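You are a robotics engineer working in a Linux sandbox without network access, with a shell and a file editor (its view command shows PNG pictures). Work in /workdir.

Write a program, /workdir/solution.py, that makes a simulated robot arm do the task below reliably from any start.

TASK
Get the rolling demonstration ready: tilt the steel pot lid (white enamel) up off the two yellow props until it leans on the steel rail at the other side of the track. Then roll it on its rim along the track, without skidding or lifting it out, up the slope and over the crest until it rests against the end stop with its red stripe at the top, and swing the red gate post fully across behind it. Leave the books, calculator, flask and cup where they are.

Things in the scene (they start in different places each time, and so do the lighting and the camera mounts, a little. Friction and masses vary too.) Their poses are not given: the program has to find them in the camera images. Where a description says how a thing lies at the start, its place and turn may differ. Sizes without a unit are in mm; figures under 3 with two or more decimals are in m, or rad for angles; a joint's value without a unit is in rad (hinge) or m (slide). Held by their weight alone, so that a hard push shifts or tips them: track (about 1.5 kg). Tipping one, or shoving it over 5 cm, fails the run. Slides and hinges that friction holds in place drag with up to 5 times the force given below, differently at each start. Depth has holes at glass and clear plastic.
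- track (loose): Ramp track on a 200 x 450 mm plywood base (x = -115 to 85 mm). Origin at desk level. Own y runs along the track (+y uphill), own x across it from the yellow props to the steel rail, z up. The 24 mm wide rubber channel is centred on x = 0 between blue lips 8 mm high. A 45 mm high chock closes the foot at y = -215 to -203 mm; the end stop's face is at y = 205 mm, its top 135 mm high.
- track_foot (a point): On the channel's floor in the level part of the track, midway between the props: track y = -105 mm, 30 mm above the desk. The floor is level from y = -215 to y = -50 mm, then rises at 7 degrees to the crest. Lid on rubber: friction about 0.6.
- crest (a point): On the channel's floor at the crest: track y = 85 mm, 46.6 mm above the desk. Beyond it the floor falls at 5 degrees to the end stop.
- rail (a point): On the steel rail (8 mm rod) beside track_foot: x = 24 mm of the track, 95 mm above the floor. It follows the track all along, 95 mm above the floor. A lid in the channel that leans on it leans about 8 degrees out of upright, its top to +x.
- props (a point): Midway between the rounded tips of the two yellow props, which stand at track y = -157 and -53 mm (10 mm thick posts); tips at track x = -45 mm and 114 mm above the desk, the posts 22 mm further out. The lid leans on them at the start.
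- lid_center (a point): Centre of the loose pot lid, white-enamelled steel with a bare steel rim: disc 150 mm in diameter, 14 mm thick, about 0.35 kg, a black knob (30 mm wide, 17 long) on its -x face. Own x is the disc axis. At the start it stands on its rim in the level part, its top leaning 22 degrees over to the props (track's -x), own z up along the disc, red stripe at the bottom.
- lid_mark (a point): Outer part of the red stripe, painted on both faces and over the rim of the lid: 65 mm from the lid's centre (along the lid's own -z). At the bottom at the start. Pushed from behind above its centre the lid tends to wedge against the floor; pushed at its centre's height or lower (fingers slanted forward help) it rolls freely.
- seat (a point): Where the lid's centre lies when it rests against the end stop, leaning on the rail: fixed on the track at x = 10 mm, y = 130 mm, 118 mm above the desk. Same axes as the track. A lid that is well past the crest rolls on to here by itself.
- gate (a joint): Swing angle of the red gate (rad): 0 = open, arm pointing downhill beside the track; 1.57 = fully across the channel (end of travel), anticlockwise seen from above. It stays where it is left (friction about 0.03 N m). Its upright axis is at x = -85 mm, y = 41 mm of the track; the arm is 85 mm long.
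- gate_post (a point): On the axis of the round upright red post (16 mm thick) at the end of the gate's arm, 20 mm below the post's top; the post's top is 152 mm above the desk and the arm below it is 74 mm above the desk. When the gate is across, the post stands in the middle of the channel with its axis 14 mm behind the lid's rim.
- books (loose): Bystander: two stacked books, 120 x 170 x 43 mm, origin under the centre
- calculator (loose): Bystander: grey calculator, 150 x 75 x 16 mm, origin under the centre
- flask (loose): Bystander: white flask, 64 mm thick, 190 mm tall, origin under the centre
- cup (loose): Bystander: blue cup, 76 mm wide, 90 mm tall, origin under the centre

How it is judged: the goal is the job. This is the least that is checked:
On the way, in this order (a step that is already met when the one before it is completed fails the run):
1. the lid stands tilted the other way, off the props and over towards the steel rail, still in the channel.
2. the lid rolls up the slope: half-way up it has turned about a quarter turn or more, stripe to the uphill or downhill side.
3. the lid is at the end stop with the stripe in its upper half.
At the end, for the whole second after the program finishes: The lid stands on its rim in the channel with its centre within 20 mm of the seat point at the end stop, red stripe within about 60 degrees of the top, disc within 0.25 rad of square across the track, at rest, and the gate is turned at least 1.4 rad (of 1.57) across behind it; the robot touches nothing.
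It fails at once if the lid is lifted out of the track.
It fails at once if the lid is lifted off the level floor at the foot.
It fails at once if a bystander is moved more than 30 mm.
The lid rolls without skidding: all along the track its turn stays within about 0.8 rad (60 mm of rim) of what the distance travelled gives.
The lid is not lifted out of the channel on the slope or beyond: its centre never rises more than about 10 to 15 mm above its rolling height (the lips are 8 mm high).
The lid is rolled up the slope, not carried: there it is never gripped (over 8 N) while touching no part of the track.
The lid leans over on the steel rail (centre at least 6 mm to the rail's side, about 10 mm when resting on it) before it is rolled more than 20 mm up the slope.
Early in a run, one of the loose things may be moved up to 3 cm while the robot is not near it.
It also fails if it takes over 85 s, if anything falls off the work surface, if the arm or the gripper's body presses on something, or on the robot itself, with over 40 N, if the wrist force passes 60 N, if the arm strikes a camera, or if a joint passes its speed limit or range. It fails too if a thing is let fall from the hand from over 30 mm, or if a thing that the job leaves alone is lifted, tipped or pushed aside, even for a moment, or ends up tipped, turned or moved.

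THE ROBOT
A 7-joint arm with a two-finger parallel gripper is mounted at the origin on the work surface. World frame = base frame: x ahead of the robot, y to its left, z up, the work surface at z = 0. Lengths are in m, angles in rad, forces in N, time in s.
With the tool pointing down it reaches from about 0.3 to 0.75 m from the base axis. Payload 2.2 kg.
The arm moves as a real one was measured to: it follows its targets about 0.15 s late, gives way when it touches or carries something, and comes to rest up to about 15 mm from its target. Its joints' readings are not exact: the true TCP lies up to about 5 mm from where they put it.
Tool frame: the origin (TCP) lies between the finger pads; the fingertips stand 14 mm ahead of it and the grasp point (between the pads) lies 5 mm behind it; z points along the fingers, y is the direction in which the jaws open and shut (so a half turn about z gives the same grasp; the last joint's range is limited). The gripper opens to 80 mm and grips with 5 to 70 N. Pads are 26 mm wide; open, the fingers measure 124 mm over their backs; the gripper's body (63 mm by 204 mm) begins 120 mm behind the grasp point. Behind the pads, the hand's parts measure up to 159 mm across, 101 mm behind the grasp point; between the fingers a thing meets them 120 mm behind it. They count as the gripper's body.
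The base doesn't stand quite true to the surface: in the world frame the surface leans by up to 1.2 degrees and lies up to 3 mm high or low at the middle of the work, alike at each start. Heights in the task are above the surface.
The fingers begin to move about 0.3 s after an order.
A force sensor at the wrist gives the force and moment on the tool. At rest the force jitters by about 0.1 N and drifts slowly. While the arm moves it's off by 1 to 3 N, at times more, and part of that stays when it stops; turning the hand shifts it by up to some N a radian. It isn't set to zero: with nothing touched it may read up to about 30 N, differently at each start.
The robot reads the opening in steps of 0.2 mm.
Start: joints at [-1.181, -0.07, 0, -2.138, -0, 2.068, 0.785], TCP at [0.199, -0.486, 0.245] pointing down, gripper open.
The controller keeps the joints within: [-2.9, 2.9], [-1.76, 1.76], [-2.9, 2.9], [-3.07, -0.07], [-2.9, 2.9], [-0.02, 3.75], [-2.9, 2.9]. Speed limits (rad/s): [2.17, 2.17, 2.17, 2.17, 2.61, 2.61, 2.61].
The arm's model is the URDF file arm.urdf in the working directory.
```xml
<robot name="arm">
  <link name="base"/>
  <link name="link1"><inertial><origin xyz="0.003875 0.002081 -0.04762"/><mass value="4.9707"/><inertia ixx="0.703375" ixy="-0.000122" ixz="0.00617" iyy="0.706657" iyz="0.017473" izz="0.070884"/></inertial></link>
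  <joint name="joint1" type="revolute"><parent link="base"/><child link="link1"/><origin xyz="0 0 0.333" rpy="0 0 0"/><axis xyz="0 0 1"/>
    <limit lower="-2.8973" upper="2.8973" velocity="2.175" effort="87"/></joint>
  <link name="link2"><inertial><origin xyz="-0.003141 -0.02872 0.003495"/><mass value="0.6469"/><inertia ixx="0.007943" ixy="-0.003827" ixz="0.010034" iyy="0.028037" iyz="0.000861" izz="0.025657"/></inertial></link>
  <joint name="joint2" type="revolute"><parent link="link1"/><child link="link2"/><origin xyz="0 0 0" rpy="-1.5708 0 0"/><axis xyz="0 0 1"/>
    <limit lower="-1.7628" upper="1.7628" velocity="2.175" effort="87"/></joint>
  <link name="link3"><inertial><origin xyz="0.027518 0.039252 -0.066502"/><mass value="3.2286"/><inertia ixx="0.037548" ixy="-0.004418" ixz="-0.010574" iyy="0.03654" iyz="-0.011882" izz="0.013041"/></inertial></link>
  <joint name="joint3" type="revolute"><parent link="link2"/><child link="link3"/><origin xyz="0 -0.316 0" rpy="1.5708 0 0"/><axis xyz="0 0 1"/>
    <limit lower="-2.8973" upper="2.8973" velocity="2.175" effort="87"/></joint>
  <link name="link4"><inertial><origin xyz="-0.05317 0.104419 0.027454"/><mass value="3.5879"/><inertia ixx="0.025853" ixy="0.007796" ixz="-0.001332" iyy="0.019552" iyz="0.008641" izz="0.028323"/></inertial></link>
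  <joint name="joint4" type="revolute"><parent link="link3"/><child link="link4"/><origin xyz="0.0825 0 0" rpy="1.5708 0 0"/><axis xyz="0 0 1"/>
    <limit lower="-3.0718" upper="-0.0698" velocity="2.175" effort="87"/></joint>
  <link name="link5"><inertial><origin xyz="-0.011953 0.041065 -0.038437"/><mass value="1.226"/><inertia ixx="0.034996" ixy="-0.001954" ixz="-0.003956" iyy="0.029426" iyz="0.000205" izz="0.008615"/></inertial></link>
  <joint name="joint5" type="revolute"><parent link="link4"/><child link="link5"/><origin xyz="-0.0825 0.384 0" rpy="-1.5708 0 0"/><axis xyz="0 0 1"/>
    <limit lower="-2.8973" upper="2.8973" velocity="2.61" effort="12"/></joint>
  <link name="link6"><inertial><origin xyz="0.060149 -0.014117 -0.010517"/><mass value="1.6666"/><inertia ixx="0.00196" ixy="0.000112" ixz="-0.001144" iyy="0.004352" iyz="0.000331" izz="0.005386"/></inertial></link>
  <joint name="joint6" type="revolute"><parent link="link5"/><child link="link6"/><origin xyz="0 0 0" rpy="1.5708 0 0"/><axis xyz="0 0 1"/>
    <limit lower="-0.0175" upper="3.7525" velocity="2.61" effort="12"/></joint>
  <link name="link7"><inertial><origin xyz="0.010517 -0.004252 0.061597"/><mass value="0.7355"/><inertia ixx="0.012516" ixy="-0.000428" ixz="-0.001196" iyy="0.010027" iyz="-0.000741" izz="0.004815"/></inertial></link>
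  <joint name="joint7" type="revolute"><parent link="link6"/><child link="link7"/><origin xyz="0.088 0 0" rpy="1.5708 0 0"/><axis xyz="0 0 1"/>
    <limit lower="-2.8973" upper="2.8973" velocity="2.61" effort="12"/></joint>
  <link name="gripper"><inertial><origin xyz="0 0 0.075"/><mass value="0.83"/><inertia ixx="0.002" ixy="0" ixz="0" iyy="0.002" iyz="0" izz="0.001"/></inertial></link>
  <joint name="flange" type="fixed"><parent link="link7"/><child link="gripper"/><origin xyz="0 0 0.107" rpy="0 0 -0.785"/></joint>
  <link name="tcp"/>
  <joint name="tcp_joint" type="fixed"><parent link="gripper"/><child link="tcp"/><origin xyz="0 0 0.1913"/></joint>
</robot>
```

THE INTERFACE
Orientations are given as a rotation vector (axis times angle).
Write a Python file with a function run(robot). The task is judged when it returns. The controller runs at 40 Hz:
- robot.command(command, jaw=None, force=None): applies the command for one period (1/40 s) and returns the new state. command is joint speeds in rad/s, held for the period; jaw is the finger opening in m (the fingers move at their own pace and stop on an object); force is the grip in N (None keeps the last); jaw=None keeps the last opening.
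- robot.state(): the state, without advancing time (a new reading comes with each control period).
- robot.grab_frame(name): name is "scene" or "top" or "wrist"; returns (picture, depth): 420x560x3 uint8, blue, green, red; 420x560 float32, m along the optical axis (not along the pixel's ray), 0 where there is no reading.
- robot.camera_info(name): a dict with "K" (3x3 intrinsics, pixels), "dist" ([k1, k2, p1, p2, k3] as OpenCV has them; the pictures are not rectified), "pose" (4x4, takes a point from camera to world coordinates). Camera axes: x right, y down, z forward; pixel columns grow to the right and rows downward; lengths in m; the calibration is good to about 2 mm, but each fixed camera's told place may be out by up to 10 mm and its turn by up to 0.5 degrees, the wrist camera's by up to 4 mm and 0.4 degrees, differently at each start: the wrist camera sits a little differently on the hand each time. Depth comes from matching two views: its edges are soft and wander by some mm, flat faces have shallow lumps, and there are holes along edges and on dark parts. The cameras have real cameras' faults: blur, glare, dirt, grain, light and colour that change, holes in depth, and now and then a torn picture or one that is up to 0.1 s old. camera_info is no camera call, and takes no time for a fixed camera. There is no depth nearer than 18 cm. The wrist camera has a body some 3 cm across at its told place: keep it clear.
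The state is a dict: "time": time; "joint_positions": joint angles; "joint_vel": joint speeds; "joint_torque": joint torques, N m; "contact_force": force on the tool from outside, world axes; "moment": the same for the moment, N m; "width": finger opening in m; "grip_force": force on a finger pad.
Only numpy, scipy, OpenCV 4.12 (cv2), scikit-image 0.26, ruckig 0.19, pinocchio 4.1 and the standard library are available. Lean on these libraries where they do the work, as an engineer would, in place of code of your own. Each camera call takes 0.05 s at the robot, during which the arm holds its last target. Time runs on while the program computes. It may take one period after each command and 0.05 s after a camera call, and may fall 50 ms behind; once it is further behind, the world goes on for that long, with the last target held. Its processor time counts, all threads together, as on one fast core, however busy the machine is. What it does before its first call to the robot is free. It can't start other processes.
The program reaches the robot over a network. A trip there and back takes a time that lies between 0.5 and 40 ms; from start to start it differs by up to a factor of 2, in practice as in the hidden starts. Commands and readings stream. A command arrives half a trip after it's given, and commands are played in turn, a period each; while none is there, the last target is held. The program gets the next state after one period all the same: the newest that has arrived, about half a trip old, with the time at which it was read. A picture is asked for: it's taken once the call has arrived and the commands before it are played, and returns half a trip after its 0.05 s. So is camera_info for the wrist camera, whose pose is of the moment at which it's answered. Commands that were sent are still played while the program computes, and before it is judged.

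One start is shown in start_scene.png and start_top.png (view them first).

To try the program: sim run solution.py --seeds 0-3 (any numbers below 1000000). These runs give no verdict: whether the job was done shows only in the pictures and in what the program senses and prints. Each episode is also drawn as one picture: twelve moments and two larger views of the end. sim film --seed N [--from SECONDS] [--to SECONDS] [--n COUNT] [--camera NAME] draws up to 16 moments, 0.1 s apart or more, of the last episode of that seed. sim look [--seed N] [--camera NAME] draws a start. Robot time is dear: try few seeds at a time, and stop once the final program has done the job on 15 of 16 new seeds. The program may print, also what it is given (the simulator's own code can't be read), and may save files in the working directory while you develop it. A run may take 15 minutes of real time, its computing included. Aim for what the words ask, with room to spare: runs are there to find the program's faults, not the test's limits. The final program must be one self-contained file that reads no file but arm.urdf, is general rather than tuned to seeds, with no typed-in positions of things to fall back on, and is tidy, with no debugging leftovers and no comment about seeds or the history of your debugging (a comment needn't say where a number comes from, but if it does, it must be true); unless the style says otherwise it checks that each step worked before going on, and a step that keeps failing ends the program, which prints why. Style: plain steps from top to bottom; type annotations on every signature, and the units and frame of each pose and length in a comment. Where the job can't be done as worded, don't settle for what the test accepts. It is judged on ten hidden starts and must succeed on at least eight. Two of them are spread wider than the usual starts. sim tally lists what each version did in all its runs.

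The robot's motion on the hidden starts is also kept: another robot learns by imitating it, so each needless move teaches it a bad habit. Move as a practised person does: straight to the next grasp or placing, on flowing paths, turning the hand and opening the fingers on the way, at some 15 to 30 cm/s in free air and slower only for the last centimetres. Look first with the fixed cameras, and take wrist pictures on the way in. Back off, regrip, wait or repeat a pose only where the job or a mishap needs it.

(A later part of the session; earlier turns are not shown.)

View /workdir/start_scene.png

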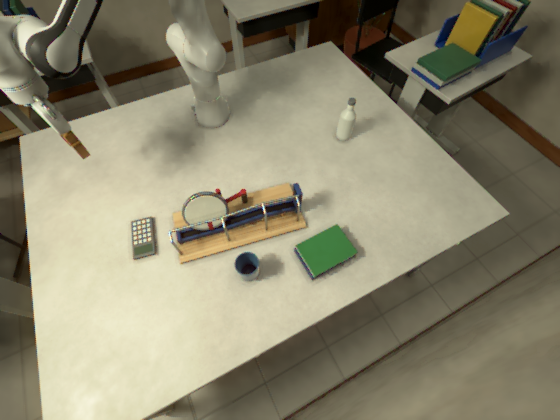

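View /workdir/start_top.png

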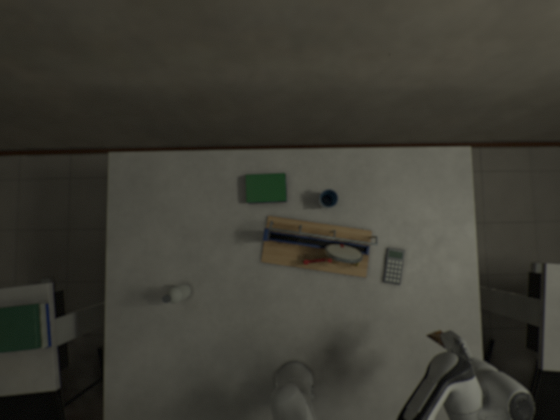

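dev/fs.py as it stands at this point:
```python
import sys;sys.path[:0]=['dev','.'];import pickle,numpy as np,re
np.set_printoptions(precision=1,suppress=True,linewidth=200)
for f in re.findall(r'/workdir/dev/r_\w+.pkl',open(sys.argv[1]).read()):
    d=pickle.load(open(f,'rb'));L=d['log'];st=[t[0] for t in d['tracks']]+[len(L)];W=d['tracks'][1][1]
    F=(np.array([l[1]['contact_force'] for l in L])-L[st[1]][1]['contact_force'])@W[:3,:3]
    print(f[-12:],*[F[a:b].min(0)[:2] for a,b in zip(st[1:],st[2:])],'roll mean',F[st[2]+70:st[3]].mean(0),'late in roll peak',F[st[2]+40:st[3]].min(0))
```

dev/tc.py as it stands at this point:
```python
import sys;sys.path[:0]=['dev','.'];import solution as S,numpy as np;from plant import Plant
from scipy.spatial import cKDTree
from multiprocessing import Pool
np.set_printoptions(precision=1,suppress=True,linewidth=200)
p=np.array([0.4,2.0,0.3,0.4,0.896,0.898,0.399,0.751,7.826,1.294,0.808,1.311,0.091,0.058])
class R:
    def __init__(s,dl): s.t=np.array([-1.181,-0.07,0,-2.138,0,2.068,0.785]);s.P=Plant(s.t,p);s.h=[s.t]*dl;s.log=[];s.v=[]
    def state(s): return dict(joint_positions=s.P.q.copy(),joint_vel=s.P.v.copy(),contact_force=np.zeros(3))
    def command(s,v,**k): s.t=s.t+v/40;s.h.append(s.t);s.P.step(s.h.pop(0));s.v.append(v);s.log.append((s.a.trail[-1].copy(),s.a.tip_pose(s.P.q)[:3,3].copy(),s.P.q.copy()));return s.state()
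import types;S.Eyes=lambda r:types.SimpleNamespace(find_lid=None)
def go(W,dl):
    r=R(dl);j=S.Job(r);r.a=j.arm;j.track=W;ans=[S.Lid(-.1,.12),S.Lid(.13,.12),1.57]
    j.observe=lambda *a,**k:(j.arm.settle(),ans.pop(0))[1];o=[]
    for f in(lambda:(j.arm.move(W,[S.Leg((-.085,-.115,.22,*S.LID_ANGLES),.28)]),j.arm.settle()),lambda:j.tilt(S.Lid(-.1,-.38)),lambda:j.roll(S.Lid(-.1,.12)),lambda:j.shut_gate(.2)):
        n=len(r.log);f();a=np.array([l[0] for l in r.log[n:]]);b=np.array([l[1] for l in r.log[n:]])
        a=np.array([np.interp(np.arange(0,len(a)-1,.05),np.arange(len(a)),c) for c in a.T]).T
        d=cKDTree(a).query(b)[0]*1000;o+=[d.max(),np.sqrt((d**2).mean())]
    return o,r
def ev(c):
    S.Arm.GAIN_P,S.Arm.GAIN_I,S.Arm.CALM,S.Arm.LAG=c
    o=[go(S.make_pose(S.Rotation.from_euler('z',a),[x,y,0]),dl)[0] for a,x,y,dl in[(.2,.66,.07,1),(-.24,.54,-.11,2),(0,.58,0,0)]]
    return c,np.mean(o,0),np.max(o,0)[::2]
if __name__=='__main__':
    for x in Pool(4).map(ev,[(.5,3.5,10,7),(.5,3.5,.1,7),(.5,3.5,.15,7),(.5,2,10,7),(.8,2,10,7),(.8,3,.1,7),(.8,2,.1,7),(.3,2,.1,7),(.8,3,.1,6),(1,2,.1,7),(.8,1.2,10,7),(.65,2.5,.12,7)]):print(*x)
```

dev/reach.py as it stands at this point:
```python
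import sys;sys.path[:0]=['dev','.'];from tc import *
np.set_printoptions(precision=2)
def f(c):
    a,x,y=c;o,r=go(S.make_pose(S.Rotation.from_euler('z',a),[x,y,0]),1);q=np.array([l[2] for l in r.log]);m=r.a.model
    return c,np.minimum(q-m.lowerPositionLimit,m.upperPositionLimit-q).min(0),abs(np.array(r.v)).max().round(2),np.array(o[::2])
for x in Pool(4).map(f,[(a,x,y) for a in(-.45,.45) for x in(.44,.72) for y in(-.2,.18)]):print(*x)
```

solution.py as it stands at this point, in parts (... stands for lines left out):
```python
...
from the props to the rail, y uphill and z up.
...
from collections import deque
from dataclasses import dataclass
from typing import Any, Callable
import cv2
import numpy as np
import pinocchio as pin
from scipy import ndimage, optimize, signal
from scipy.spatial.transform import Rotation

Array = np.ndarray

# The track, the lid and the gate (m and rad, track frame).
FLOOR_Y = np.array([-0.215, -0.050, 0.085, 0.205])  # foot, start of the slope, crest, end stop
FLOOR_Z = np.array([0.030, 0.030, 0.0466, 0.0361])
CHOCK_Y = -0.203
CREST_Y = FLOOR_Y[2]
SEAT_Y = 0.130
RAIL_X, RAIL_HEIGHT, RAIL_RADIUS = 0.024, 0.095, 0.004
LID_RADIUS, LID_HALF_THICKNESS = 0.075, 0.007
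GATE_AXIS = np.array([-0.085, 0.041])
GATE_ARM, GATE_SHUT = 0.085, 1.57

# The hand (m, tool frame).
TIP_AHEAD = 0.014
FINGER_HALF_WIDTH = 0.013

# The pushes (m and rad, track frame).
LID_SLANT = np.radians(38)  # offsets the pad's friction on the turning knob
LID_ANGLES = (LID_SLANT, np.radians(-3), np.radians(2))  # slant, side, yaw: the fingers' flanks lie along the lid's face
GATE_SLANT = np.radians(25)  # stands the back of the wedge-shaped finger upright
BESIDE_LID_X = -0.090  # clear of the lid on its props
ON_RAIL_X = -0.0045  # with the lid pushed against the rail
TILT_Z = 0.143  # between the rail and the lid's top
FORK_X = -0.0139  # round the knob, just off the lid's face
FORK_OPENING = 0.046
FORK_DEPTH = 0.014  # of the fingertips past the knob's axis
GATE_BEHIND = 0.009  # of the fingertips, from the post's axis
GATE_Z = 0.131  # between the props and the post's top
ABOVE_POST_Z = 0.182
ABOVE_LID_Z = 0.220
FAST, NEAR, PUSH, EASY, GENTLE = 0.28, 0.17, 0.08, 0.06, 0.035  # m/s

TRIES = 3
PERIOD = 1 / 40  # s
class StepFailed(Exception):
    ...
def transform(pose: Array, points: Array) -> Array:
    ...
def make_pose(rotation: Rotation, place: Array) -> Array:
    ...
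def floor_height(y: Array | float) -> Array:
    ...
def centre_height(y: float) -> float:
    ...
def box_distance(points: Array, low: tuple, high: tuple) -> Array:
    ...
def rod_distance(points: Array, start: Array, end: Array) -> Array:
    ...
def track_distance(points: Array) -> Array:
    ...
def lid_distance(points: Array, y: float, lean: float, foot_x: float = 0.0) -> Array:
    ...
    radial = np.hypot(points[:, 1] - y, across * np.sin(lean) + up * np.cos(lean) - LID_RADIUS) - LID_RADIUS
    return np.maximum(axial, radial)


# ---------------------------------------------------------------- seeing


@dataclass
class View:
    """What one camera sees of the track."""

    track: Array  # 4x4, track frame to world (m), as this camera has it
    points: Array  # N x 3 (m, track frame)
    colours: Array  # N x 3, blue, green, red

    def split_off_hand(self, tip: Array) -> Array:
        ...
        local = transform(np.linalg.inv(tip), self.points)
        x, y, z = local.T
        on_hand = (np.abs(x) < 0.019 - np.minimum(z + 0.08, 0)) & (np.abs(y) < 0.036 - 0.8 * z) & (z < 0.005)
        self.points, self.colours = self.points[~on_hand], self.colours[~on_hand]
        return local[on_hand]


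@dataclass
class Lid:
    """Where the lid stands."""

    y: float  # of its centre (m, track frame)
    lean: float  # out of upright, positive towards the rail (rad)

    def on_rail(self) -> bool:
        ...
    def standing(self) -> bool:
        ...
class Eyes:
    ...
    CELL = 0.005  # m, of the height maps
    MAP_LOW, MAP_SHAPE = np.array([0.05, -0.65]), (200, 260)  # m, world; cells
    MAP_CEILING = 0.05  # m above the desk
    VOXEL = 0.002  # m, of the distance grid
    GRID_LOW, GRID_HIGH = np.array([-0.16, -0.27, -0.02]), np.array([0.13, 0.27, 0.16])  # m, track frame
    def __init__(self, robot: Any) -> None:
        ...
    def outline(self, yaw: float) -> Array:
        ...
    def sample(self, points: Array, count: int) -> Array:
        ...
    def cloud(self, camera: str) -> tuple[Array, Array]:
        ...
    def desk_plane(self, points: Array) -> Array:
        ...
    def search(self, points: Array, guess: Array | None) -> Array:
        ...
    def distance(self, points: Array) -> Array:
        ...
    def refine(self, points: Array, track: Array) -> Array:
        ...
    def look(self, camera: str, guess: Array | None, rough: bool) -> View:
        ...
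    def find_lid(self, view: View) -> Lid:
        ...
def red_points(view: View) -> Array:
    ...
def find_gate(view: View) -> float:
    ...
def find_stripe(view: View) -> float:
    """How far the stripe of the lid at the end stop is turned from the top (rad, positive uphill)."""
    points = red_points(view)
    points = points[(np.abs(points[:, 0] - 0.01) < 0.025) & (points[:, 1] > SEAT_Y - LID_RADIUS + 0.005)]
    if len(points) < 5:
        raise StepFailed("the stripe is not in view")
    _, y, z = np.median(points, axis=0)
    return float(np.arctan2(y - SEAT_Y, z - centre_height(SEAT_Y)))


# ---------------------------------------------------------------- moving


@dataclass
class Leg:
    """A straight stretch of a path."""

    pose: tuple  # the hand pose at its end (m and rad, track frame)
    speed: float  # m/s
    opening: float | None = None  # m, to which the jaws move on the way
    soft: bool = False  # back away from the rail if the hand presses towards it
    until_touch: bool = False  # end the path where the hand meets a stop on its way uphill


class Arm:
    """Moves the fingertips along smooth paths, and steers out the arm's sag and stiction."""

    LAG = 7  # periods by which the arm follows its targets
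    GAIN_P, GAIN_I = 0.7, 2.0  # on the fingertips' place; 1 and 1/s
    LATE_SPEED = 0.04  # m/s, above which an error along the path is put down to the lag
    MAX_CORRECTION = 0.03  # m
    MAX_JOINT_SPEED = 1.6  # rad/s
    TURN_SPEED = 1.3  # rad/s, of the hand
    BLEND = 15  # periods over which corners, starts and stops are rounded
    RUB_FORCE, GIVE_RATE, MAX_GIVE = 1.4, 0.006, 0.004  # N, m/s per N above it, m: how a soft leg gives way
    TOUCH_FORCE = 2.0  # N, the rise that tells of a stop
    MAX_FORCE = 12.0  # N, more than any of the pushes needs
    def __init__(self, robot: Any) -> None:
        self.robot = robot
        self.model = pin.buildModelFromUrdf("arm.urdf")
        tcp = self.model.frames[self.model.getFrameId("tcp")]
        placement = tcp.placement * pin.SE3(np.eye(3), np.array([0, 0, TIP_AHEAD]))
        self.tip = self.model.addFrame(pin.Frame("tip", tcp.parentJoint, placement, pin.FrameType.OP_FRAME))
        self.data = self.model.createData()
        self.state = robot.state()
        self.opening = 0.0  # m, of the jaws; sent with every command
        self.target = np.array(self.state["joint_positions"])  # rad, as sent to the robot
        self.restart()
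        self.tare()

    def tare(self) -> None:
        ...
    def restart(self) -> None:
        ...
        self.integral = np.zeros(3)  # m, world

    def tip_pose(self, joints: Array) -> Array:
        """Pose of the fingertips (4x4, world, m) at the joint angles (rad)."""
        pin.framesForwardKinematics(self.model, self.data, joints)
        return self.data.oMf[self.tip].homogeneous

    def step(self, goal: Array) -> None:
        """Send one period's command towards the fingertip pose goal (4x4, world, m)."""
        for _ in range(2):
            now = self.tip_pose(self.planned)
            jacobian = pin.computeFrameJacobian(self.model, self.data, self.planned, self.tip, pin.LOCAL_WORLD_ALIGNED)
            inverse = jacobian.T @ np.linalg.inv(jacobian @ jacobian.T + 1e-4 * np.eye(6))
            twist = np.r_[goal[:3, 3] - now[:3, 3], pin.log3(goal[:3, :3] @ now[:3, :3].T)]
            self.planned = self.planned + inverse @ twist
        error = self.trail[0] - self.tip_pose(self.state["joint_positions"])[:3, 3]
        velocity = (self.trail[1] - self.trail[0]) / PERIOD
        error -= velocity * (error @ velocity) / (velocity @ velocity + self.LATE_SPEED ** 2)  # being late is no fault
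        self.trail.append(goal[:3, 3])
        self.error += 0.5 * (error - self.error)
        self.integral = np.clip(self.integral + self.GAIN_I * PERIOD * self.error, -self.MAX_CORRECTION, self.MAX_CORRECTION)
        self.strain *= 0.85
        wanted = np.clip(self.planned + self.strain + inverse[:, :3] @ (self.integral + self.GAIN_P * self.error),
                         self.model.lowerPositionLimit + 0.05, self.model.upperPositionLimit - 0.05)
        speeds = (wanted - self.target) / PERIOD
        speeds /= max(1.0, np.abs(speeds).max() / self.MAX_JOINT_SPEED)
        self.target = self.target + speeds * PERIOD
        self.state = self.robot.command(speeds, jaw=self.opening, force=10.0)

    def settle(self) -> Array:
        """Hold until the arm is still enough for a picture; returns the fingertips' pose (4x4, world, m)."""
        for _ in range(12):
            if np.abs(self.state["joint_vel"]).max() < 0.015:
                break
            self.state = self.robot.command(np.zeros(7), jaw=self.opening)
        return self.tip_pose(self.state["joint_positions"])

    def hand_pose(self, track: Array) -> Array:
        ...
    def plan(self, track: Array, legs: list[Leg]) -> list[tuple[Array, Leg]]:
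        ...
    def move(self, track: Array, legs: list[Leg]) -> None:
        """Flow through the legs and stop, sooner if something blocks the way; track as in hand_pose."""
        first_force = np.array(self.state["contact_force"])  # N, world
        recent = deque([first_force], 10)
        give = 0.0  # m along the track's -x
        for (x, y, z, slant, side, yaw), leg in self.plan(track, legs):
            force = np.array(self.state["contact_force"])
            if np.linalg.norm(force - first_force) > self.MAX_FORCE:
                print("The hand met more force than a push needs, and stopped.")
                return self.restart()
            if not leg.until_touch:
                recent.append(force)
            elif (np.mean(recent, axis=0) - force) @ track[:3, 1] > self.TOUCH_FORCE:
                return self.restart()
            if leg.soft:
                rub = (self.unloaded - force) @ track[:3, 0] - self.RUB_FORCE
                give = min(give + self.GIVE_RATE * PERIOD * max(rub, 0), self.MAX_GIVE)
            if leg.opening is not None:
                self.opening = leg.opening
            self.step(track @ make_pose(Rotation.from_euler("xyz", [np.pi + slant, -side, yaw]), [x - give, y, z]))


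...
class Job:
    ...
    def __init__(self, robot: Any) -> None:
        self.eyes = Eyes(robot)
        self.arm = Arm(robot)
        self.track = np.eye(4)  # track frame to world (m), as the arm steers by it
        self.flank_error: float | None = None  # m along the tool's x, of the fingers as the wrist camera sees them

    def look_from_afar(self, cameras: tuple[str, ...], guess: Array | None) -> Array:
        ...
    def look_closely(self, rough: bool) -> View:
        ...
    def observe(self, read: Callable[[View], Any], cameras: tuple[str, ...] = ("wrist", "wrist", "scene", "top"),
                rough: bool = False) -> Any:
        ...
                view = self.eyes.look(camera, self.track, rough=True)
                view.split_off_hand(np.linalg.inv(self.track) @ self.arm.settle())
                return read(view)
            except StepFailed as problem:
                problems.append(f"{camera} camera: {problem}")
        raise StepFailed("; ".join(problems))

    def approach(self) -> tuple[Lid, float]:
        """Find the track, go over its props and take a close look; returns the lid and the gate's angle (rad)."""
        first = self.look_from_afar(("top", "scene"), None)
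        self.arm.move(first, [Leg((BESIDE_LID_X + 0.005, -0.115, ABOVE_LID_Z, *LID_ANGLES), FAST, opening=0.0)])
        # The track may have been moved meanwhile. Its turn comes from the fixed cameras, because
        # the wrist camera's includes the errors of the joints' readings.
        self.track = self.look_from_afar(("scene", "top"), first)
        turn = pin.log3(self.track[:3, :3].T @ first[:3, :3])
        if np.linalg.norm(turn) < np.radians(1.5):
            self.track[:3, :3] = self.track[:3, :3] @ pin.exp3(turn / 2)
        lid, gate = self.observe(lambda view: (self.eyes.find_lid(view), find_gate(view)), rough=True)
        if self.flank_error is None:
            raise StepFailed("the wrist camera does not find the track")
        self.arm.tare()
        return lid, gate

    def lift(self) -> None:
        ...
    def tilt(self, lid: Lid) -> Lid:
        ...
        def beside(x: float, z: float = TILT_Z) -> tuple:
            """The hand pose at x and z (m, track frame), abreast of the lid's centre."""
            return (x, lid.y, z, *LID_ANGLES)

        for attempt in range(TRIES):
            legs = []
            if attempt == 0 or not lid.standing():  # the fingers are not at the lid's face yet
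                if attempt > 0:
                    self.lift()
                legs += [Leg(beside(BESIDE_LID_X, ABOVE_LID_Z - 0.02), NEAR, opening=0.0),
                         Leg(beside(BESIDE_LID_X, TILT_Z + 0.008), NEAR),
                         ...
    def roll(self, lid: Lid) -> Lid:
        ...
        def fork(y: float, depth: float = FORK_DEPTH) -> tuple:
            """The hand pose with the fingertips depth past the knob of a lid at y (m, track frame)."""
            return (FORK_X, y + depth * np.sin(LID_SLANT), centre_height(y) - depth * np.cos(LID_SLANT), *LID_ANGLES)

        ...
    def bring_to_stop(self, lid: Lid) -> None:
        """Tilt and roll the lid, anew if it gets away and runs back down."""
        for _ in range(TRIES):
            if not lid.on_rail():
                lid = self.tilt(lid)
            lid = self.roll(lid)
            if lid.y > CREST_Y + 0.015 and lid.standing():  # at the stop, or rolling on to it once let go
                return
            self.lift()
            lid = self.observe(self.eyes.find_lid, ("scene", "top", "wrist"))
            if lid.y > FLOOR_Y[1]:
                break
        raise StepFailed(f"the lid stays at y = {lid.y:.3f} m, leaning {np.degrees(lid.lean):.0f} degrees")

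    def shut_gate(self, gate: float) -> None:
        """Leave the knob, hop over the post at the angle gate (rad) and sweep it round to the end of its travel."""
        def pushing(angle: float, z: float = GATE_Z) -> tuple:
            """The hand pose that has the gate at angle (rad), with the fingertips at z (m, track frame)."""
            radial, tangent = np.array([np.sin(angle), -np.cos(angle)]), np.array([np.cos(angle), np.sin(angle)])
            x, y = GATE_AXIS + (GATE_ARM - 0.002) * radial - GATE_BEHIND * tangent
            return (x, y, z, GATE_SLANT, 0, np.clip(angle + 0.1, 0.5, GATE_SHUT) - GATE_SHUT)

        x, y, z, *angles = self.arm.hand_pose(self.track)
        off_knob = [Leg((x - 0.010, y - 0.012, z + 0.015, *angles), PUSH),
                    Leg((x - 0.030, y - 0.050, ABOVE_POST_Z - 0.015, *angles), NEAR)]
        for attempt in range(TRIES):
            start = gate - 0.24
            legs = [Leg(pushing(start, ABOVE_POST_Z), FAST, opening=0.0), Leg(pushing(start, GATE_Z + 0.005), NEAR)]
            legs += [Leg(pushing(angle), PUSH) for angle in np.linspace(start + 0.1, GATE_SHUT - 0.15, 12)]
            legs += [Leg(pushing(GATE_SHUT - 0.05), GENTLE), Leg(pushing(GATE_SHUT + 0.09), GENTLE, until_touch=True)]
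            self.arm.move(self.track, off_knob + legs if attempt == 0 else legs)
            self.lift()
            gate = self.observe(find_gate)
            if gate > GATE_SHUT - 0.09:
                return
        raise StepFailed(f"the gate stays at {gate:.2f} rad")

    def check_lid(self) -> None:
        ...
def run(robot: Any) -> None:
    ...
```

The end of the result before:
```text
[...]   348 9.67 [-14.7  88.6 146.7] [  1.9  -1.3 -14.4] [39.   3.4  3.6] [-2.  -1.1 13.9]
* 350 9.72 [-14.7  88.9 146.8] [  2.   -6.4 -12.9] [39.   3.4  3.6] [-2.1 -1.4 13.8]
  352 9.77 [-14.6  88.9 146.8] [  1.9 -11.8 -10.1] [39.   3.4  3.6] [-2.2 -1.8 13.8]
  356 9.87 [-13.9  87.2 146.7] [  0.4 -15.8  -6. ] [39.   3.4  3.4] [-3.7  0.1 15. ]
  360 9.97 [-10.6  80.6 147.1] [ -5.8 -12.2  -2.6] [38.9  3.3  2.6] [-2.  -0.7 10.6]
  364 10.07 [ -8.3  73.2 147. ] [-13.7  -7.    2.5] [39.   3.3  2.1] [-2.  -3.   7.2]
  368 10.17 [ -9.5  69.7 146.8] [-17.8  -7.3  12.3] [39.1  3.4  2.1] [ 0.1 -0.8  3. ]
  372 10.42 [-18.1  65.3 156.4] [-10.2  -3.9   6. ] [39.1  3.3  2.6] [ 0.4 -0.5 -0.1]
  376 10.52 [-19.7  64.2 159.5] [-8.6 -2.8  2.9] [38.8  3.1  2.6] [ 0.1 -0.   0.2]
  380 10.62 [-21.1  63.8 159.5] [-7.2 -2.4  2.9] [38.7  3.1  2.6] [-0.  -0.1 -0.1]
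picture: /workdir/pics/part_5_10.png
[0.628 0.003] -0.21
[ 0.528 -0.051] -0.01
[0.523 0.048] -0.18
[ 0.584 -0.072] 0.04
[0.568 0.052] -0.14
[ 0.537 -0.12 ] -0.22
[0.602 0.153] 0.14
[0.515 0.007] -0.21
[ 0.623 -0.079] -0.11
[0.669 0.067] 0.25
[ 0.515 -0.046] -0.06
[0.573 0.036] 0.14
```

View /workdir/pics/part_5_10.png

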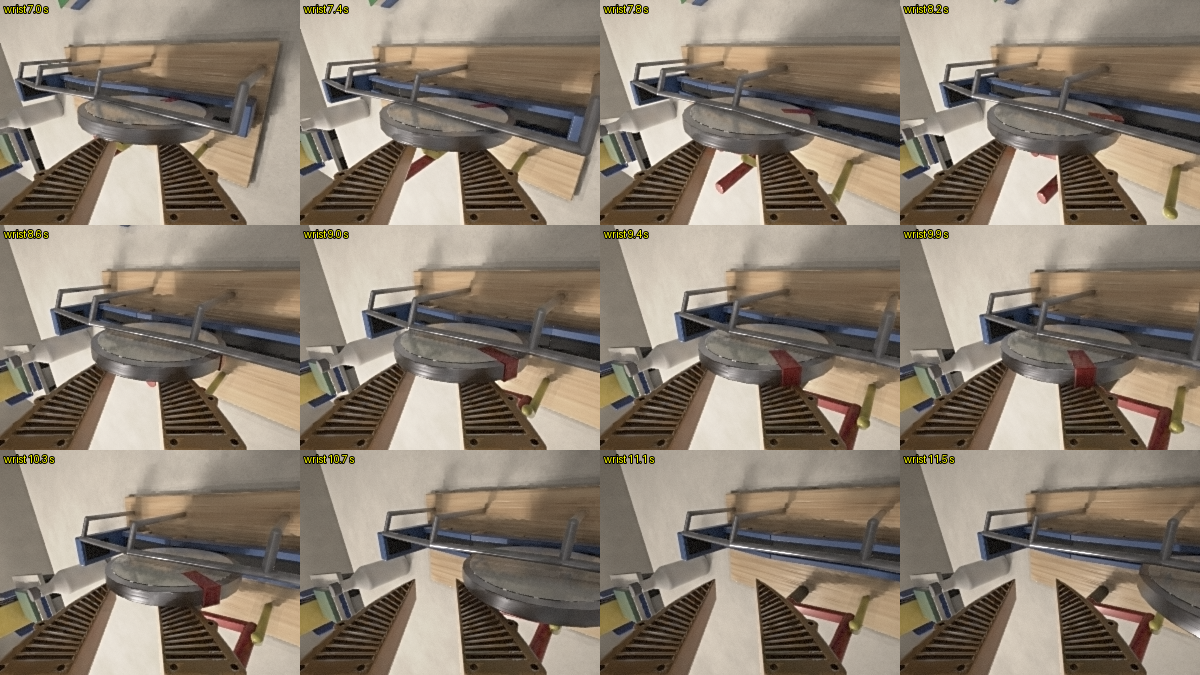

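```bash
cd /workdir; python - <<'E'
s=open('solution.py').read()
def rep(a,b):
    global s
    assert a in s,a
    s=s.replace(a,b)
rep(s[s.index("LID_SLANT ="):s.index("GATE_SLANT =")],'''LID_SLANTS = np.radians([38, 31, 24, 17, 10, 3])  # best first: slant offsets the pad's friction on the turning knob
LID_SIDE, LID_YAW = np.radians([-3, 2])  # the fingers' flanks lie along the lid's face
''')
rep(s[s.index('        for _ in range(2):\n            now'):s.index('        error = self.trail[0]')],'''        for _ in range(2):
            self.planned, inverse = self.towards(goal, self.planned)
''')
rep('''    def step(self''','''    def towards(self, goal: Array, joints: Array) -> tuple[Array, Array]:
        """Joint angles (rad) nearer to the fingertip pose goal (4x4, world, m), and the Jacobian's damped inverse."""
        now = self.tip_pose(joints)
        jacobian = pin.computeFrameJacobian(self.model, self.data, joints, self.tip, pin.LOCAL_WORLD_ALIGNED)
        inverse = jacobian.T @ np.linalg.inv(jacobian @ jacobian.T + 1e-3 * np.eye(6))
        change = inverse @ np.r_[goal[:3, 3] - now[:3, 3], pin.log3(goal[:3, :3] @ now[:3, :3].T)]
        joints = np.clip(joints + change / max(1.0, np.abs(change).max() / 0.1), self.lowest, self.highest)
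        joints[3] = min(joints[3], self.STRAIGHTEST_ELBOW)
        return joints, inverse

    def reaches(self, goals: list[Array]) -> bool:
        """Whether the fingertips reach the poses (4x4, world, m) one after the other with the elbow still bent."""
        joints = self.planned
        for goal in goals:
            for _ in range(25):
                joints, _ = self.towards(goal, joints)
            if np.abs(self.tip_pose(joints) - goal).max() > 0.003 or joints[3] > self.STRAIGHTEST_ELBOW - 0.3:
                return False
        return True

    def step(self''')
rep('''@ (self.integral + self.GAIN_P * self.error),
                         self.model.lowerPositionLimit + 0.05, self.model.upperPositionLimit - 0.05)''','''@ (self.integral + self.GAIN_P * self.error),
                         self.lowest, self.highest)''')
rep("        self.data = self.model.createData()\n","        self.data = self.model.createData()\n        self.lowest, self.highest = self.model.lowerPositionLimit + 0.06, self.model.upperPositionLimit - 0.06  # rad\n")
rep("    TURN_SPEED =","    STRAIGHTEST_ELBOW = -0.6  # rad, of joint 4\n    TURN_SPEED =")
rep('''    def settle(self)''','''    def hold(self, duration: float) -> None:
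        """Keep still for duration (s)."""
        for _ in range(round(duration / PERIOD)):
            self.state = self.robot.command(np.zeros(7), jaw=self.opening)

    def settle(self)''')
rep('''                break
            self.state = self.robot.command(np.zeros(7), jaw=self.opening)
''','''                break
            self.hold(PERIOD)
''')
rep('''        first_force = np.array(self.state["contact_force"])  # N, world
        recent = deque([first_force], 10)
''','''        recent = deque([np.array(self.state["contact_force"])], 10)  # N, world
        limit = max(self.MAX_FORCE, np.linalg.norm(recent[0] - self.unloaded) + 5)  # N; a jammed hand may get free
''')
rep("np.linalg.norm(force - first_force) > self.MAX_FORCE","np.linalg.norm(force - self.unloaded) > limit")
rep("for (x, y, z, slant, side, yaw), leg in self.plan","for (x, *rest), leg in self.plan")
rep('''self.step(track @ make_pose(Rotation.from_euler("xyz", [np.pi + slant, -side, yaw]), [x - give, y, z]))''','''self.step(track @ hand_matrix((x - give, *rest)))''')
rep('''@dataclass
class Leg:''','''def hand_matrix(pose: tuple) -> Array:
    """A hand pose as the fingertips' 4x4 pose (m, track frame)."""
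    x, y, z, slant, side, yaw = pose
    return make_pose(Rotation.from_euler("xyz", [np.pi + slant, -side, yaw]), [x, y, z])


@dataclass
class Leg:''')
rep("        self.flank_error: float","        self.slant = LID_SLANTS[0]  # rad, of the hand at the lid\n        self.flank_error: float")
rep('''    def approach(self)''','''    def at_lid(self, x: float, y: float, z: float) -> tuple:
        """The hand pose for work on the lid, with the fingertips at x, y, z (m, track frame)."""
        return (x, y, z, self.slant, LID_SIDE, LID_YAW)

    def choose_slant(self, places: list[tuple]) -> None:
        """Slant the hand as far as the arm's reach allows at all the places (m, track frame)."""
        for self.slant in LID_SLANTS:
            if self.arm.reaches([self.track @ hand_matrix(self.at_lid(*place)) for place in places]):
                return

    def approach(self)''')
rep('''        first = self.look_from_afar(("top", "scene"), None)
        self.arm.move(first, [Leg((BESIDE_LID_X + 0.005, -0.115, ABOVE_LID_Z, *LID_ANGLES), FAST, opening=0.0)])
''','''        self.track = first = self.look_from_afar(("top", "scene"), None)
        lookout = (BESIDE_LID_X + 0.005, PROPS_Y - 0.010, ABOVE_LID_Z)
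        self.choose_slant([lookout, (ON_RAIL_X, PROPS_Y - 0.040, TILT_Z)])
        self.arm.move(self.track, [Leg(self.at_lid(*lookout), FAST, opening=0.0)])
''')
rep("        self.arm.tare()\n        return lid","        self.arm.tare()\n        self.choose_slant([(ON_RAIL_X, lid.y - 0.030, TILT_Z)])\n        return lid") if False else None
rep("CREST_Y = FLOOR_Y[2]\n","PROPS_Y = -0.105\nCREST_Y = FLOOR_Y[2]\n")
rep("return (x, lid.y, z, *LID_ANGLES)","return self.at_lid(x, lid.y, z)")
rep("return (FORK_X, y + depth * np.sin(LID_SLANT), centre_height(y) - depth * np.cos(LID_SLANT), *LID_ANGLES)","return self.at_lid(FORK_X, y + depth * np.sin(self.slant), centre_height(y) - depth * np.cos(self.slant))")
rep("return (x, y, z, GATE_SLANT, 0,","return (x, y, z, min(GATE_SLANT, self.slant + 0.1), 0,")
rep("            self.lift()\n            lid = self.observe(self.eyes.find_lid, (","            self.lift()\n            self.arm.hold(2.0)  # for the lid to come to rest\n            lid = self.observe(self.eyes.find_lid, (")
rep('''        off_knob = [Leg((x - 0.010, y - 0.012, z + 0.015, *angles), PUSH),
                    Leg((x - 0.030, y - 0.050, ABOVE_POST_Z - 0.015, *angles), NEAR)]
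''','''        off_knob = [Leg((x - aside, y - rise * np.tan(self.slant), z + rise, *angles), speed)
                    for aside, rise, speed in ((0.010, 0.015, PUSH), (0.030, 0.062, NEAR))]
''')
open('solution.py','w').write(s)
t=open('dev/tc.py').read()
t=t.replace("(j.arm.move(W,[S.Leg((-.085,-.115,.22,*S.LID_ANGLES),.28)])","(j.choose_slant([(-.085,-.115,.22),(-.0045,-.145,.143)]),j.arm.move(W,[S.Leg(j.at_lid(-.085,-.115,.22),.28)])").replace("return o,r","r.j=j;return o,r")
open('dev/tc.py','w').write(t)
t=open('dev/reach.py').read()
t=t.replace("return c,","return c,round(np.degrees(r.j.slant)),").replace("for a in(-.45,.45) for x in(.44,.72) for y in(-.2,.18)]","for a in(-.37,.37) for x in(.47,.64,.70) for y in(-.15,0,.18)]+[(.25,.669,.067),(.25,.66,-.1),(0,.66,-.1),(0,.6,0)]")
open('dev/reach.py','w').write(t)
E
OMP_NUM_THREADS=1 python dev/reach.py
```

```text
(-0.37, 0.47, -0.15) 38 [1.72 1.09 2.44 0.12 1.92 1.14 1.89] 1.32 [6.85 7.   4.95 8.  ]
(-0.37, 0.47, 0) 38 [ 1.72  0.76  2.04 -0.    1.45  1.14  1.44] 1.6 [ 6.34  7.96  5.05 38.04]
(-0.37, 0.47, 0.18) 38 [1.72 0.89 1.77 0.08 1.65 1.01 0.87] 1.6 [10.2   4.71  8.73 18.19]
(-0.37, 0.64, -0.15) 38 [1.72 1.13 2.45 0.54 2.15 0.94 1.54] 1.6 [ 6.99  7.31  6.94 10.09]
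(-0.37, 0.64, 0) 38 [1.72 1.24 2.24 0.42 2.06 0.83 1.09] 1.6 [ 7.21  7.84  9.19 10.22]
(-0.37, 0.64, 0.18) 38 [1.72 1.17 1.66 0.45 1.99 0.81 0.08] 1.6 [11.69  5.24  9.54 24.35]
(-0.37, 0.7, -0.15) 38 [1.72 0.96 2.48 0.71 2.24 0.95 1.38] 1.6 [ 6.    6.87  7.71 10.8 ]
(-0.37, 0.7, 0) 38 [1.72 1.07 2.28 0.59 2.2  0.85 0.88] 1.6 [ 7.01  8.18  9.3  10.55]
(-0.37, 0.7, 0.18) 38 [1.72 1.   2.25 0.6  2.11 0.86 0.18] 1.6 [10.98  5.05 10.28 20.98]
(0.37, 0.47, -0.15) 38 [1.72 1.01 2.5  0.58 2.29 1.33 2.11] 1.24 [10.24  4.43  4.7   7.94]
(0.37, 0.47, 0) 38 [1.72 1.26 2.36 0.31 2.07 1.39 2.11] 1.04 [7.7  6.14 5.19 7.88]
(0.37, 0.47, 0.18) 38 [1.72 1.12 2.18 0.2  1.83 1.25 2.06] 1.17 [6.83 7.61 4.02 8.19]
(0.37, 0.64, -0.15) 3 [1.72 1.02 2.39 0.93 2.67 1.48 1.88] 0.89 [ 4.84  5.57  8.02 10.1 ]
(0.37, 0.64, 0) 17 [1.72 1.   2.34 0.79 2.39 1.28 2.05] 1.07 [6.98 4.77 7.13 7.54]
(0.37, 0.64, 0.18) 31 [1.72 0.93 2.3  0.67 2.28 1.09 1.82] 1.12 [7.42 5.59 6.12 8.74]
(0.37, 0.7, -0.15) 3 [1.72 0.69 2.41 0.54 2.63 1.55 1.81] 1.37 [ 5.95  6.21  4.4  10.28]
(0.37, 0.7, 0) 3 [1.72 0.93 2.33 0.89 2.61 1.45 1.59] 0.98 [6.66 5.51 6.74 7.1 ]
(0.37, 0.7, 0.18) 3 [1.72 0.92 2.24 0.77 2.56 1.4  1.26] 0.96 [ 7.81  6.18  6.79 10.07]
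(0.25, 0.669, 0.067) 24 [1.72 0.94 2.35 0.73 2.31 1.13 1.87] 1.1 [7.21 5.24 7.15 8.44]
(0.25, 0.66, -0.1) 3 [1.72 1.05 2.37 0.92 2.67 1.42 1.67] 0.82 [5.93 5.95 7.95 7.18]
(0, 0.66, -0.1) 24 [1.72 0.97 2.44 0.71 2.29 1.14 1.89] 1.02 [6.5  5.51 7.14 8.11]
(0, 0.6, 0) 38 [1.72 1.17 2.37 0.44 2.09 1.06 1.88] 1.27 [7.51 7.09 5.63 8.2 ]
```

```bash
cd /workdir; python - <<'E'
s=open('solution.py').read()
def rep(a,b):
    global s
    assert a in s,a
    s=s.replace(a,b)
rep("STRAIGHTEST_ELBOW = -0.6 ","STRAIGHTEST_ELBOW = -0.55 ")
rep("STRAIGHTEST_ELBOW - 0.3","STRAIGHTEST_ELBOW - 0.22")
rep("        joints = np.clip(joints + change","        change -= 0.03 * joints[2] * (np.eye(7) - inverse @ jacobian)[2]  # keeps the elbow up\n        joints = np.clip(joints + change")
rep("TURN_SPEED = 1.3","TURN_SPEED = 1.1")
rep("np.clip(angle + 0.1, 0.5, GATE_SHUT)","np.clip(angle + 0.1, 0.7, GATE_SHUT)")
open('solution.py','w').write(s)
E
OMP_NUM_THREADS=1 python dev/reach.py
```

```text
(-0.37, 0.47, -0.15) 38 [1.72 1.18 2.82 0.15 2.05 1.12 1.99] 1.12 [6.85 6.92 5.64 7.81]
(-0.37, 0.47, 0) 38 [ 1.72  0.9   2.6  -0.01  1.83  0.77  1.51] 1.6 [ 6.34  8.    5.99 46.93]
(-0.37, 0.47, 0.18) 38 [1.72 0.99 2.45 0.03 1.66 0.62 0.8 ] 1.6 [ 9.83  4.35  9.26 31.08]
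(-0.37, 0.64, -0.15) 38 [1.72 1.14 2.78 0.59 2.13 1.07 1.77] 1.35 [6.98 6.96 6.61 9.11]
(-0.37, 0.64, 0) 38 [1.72 1.27 2.77 0.45 2.02 0.9  1.38] 1.6 [7.19 7.49 9.36 9.35]
(-0.37, 0.64, 0.18) 38 [1.72 1.2  2.74 0.46 1.92 0.81 0.66] 1.6 [11.31  4.36 10.76 16.39]
(-0.37, 0.7, -0.15) 38 [1.72 0.97 2.76 0.77 2.15 1.09 1.7 ] 1.36 [ 6.    6.52  7.47 10.45]
(-0.37, 0.7, 0) 38 [1.72 1.1  2.76 0.64 2.08 0.94 1.33] 1.6 [7.   7.83 9.59 9.51]
(-0.37, 0.7, 0.18) 38 [1.72 1.03 2.74 0.6  1.99 0.85 0.74] 1.6 [ 9.97  5.6  10.64 13.19]
(0.37, 0.47, -0.15) 38 [1.72 1.02 2.77 0.66 2.37 1.33 2.11] 1.06 [9.59 3.94 4.45 8.73]
(0.37, 0.47, 0) 38 [1.72 1.28 2.75 0.36 2.26 1.4  2.11] 1.0 [7.21 6.05 5.56 7.79]
(0.37, 0.47, 0.18) 38 [1.72 1.25 2.72 0.21 2.09 1.16 2.07] 1.06 [6.82 7.22 5.67 7.98]
(0.37, 0.64, -0.15) 3 [1.72 1.06 2.74 0.93 2.7  1.54 2.11] 0.88 [5.41 5.29 8.12 8.3 ]
(0.37, 0.64, 0) 17 [1.72 1.03 2.72 0.86 2.35 1.42 2.11] 1.05 [6.97 5.4  6.92 7.21]
(0.37, 0.64, 0.18) 38 [1.72 0.88 2.72 0.74 2.22 1.24 2.05] 1.22 [7.41 5.73 5.58 7.43]
(0.37, 0.7, -0.15) 3 [1.72 0.7  2.74 0.54 2.7  1.61 2.09] 1.37 [6.16 5.9  3.9  8.6 ]
(0.37, 0.7, 0) 3 [1.72 0.97 2.72 0.89 2.7  1.51 1.88] 0.97 [6.83 5.28 6.78 7.17]
(0.37, 0.7, 0.18) 10 [1.72 0.93 2.7  0.77 2.55 1.37 1.75] 1.1 [7.3  5.66 6.36 7.93]
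(0.25, 0.669, 0.067) 24 [1.72 0.97 2.73 0.81 2.26 1.29 2.08] 1.07 [7.19 5.82 7.05 7.8 ]
(0.25, 0.66, -0.1) 10 [1.72 1.   2.73 0.93 2.53 1.46 2.08] 1.03 [5.75 5.18 7.51 7.13]
(0, 0.66, -0.1) 24 [1.72 0.99 2.74 0.79 2.26 1.29 2.09] 1.01 [6.49 5.65 7.03 7.79]
(0, 0.6, 0) 38 [1.72 1.18 2.75 0.48 2.15 1.15 2.  ] 1.13 [7.5  6.63 5.64 8.17]
```

```bash
cd /workdir; python - <<'E'
s=open('solution.py').read()
def rep(a,b):
    global s
    assert a in s,a
    s=s.replace(a,b)
rep("GATE_SLANT = np.radians(25)  # stands the back of the wedge-shaped finger upright","GATE_SLANT = np.radians(10)")
rep("min(GATE_SLANT, self.slant + 0.1)","GATE_SLANT")
rep("GATE_BEHIND = 0.009  # of the fingertips, from the post's axis","GATE_BEHIND = 0.0145  # of the fingertips from the post's axis, when a finger's back touches the post")
open('solution.py','w').write(s)
E
OMP_NUM_THREADS=1 python dev/reach.py
cat > dev/fault.txt <<'E'
_run2=run
LID_SLANTS=LID_SLANTS[-1:]
def run(robot):
    ci=_W.camera_info; n=[0]
    def camera_info(s,name):
        i=ci(s,name)
        if n[0]==0:
            n[0]=1; i=dict(i); i['pose']=i['pose'].copy(); i['pose'][:2,3]+=(-0.035,-0.015)
        return i
    _W.camera_info=camera_info
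    _run2(robot)
E
cat solution.py dev/wrap.txt dev/fault.txt > dev/try.py; sim run dev/try.py --seeds 10-11 | tee dev/out.txt; python dev/fs.py dev/out.txt
```

```text
(-0.37, 0.47, -0.15) 38 [1.72 1.25 2.73 0.27 2.05 1.25 1.57] 1.35 [6.85 6.92 5.64 7.72]
(-0.37, 0.47, 0) 38 [1.72 1.09 2.6  0.13 1.85 1.21 1.16] 1.56 [ 6.34  8.    5.99 10.23]
(-0.37, 0.47, 0.18) 38 [1.72 0.99 2.56 0.16 1.66 1.05 0.56] 1.6 [ 9.83  4.35  9.26 17.43]
(-0.37, 0.64, -0.15) 38 [1.72 1.14 2.78 0.75 2.13 1.28 1.35] 1.6 [6.98 6.96 6.61 9.11]
(-0.37, 0.64, 0) 38 [1.72 1.27 2.77 0.64 2.02 1.23 1.02] 1.6 [ 7.19  7.49  9.36 11.8 ]
(-0.37, 0.64, 0.18) 38 [1.72 1.2  2.74 0.52 1.92 1.13 0.6 ] 1.6 [11.31  4.36 10.76 15.82]
(-0.37, 0.7, -0.15) 38 [1.72 0.97 2.76 0.91 2.16 1.33 1.31] 1.56 [ 6.    6.52  7.47 10.45]
(-0.37, 0.7, 0) 38 [1.72 1.1  2.76 0.77 2.09 1.28 1.01] 1.6 [ 7.    7.83  9.59 12.15]
(-0.37, 0.7, 0.18) 38 [1.72 1.03 2.72 0.6  1.99 1.21 0.66] 1.6 [ 9.97  5.6  10.64 12.62]
(0.37, 0.47, -0.15) 38 [1.72 1.02 2.77 0.59 2.46 1.33 2.11] 1.07 [9.59 3.94 4.45 9.12]
(0.37, 0.47, 0) 38 [1.72 1.28 2.75 0.37 2.29 1.36 2.08] 1.13 [7.21 6.05 5.56 8.3 ]
(0.37, 0.47, 0.18) 38 [1.72 1.31 2.72 0.32 2.09 1.26 1.64] 1.33 [6.82 7.22 5.67 7.42]
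(0.37, 0.64, -0.15) 3 [1.72 1.06 2.74 0.93 2.67 1.54 2.11] 0.88 [5.41 5.29 8.12 7.89]
(0.37, 0.64, 0) 17 [1.72 1.03 2.72 0.86 2.62 1.43 1.96] 1.05 [6.97 5.4  6.92 7.93]
(0.37, 0.64, 0.18) 38 [1.72 0.88 2.72 0.75 2.23 1.36 1.65] 1.43 [7.41 5.73 5.58 7.05]
(0.37, 0.7, -0.15) 3 [1.72 0.7  2.74 0.54 2.67 1.61 2.11] 1.37 [6.16 5.9  3.9  8.22]
(0.37, 0.7, 0) 3 [1.72 0.97 2.72 0.89 2.67 1.5  1.92] 0.97 [6.83 5.28 6.78 7.15]
(0.37, 0.7, 0.18) 10 [1.72 0.93 2.7  0.77 2.68 1.43 1.63] 1.1 [7.3  5.66 6.36 7.63]
(0.25, 0.669, 0.067) 24 [1.72 0.97 2.73 0.82 2.47 1.38 1.71] 1.13 [7.19 5.82 7.05 7.37]
(0.25, 0.66, -0.1) 10 [1.72 1.   2.73 0.93 2.67 1.47 1.96] 1.03 [5.75 5.18 7.51 7.17]
(0, 0.66, -0.1) 24 [1.72 0.99 2.74 0.89 2.47 1.38 1.71] 1.13 [6.49 5.65 7.03 7.37]
(0, 0.6, 0) 38 [1.72 1.18 2.75 0.61 2.15 1.28 1.56] 1.48 [7.5  6.63 5.64 6.94]
seed 10: ran (17.57 s, 0.68 s of it while the program computed)
  peaks (forces smoothed over 0.04 s; joint_speed as a share of its limit): {'wrist_N': 6.54, 'joint_speed': 0.37}
  printed:
      shift [-1.  -8.5 -0.3] wrist turn [-0.1  0.2  1.8] flank -1.5
      [wrist] lid y -115 lean -21.9
      gate 0.18
      shift [-0.1 -0.4 -0.4] wrist turn [-0.2  0.1  1.7] flank -1.5
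      [wrist] lid y -115 lean 7.1
      [scene] lid y 128 lean 2.2
      shift [-0.6  1.1 -0.5] wrist turn [-0.3 -0.1  1.8] flank -1.5
      gate 1.62
      shift [0.3 0.2 0. ] wrist turn [-0.3 -0.1  1.7] flank -1.5
      [wrist] lid y 130 lean 0.2
    Done: the gate is across and the lid is at y = 0.130 m, leaning 0 degrees, its stripe 5 degrees from the top.
    /workdir/dev/r_84d75ec5.pkl
seed 11: ran (17.56 s, 0.68 s of it while the program computed)
  peaks (forces smoothed over 0.04 s; joint_speed as a share of its limit): {'wrist_N': 5.85, 'joint_speed': 0.31}
  printed:
      shift [ 3.1  3.4 -3.4] wrist turn [-0.1 -0.1  1.3] flank -2.4
      [wrist] lid y -117 lean -21.7
      gate 0.07
      shift [ 0.4 -0.9  0.5] wrist turn [-0.3 -0.1  1.3] flank -2.4
      [wrist] lid y -118 lean 7.1
      [scene] lid y 119 lean 9.8
      shift [-0.4  0.7 -0.1] wrist turn [-0.3 -0.3  1.3] flank -2.4
      gate 1.56
      shift [0.1 0.2 0. ] wrist turn [-0.3 -0.2  1.3] flank -2.4
      [wrist] lid y 129 lean 0.0
    Done: the gate is across and the lid is at y = 0.129 m, leaning 0 degrees, its stripe 8 degrees from the top.
    /workdir/dev/r_33720bff.pkl
seed 10 drawn, picture: /workdir/pics/film_26_10.png
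seed 11 drawn, picture: /workdir/pics/film_26_11.png
2 run
84d75ec5.pkl [-2.8 -1. ] [-2.5 -1.9] [-2.1 -3.4] [-1.6 -6.4] roll mean [-0.3 -0.5  0.4] late in roll peak [-1.2 -1.9 -1.1]
33720bff.pkl [-1.9 -0.6] [-1.3 -2.1] [-3.6 -5.5] [-1.1 -6.7] roll mean [-0.1 -0.4  0.3] late in roll peak [-0.9 -2.1 -1.5]
```

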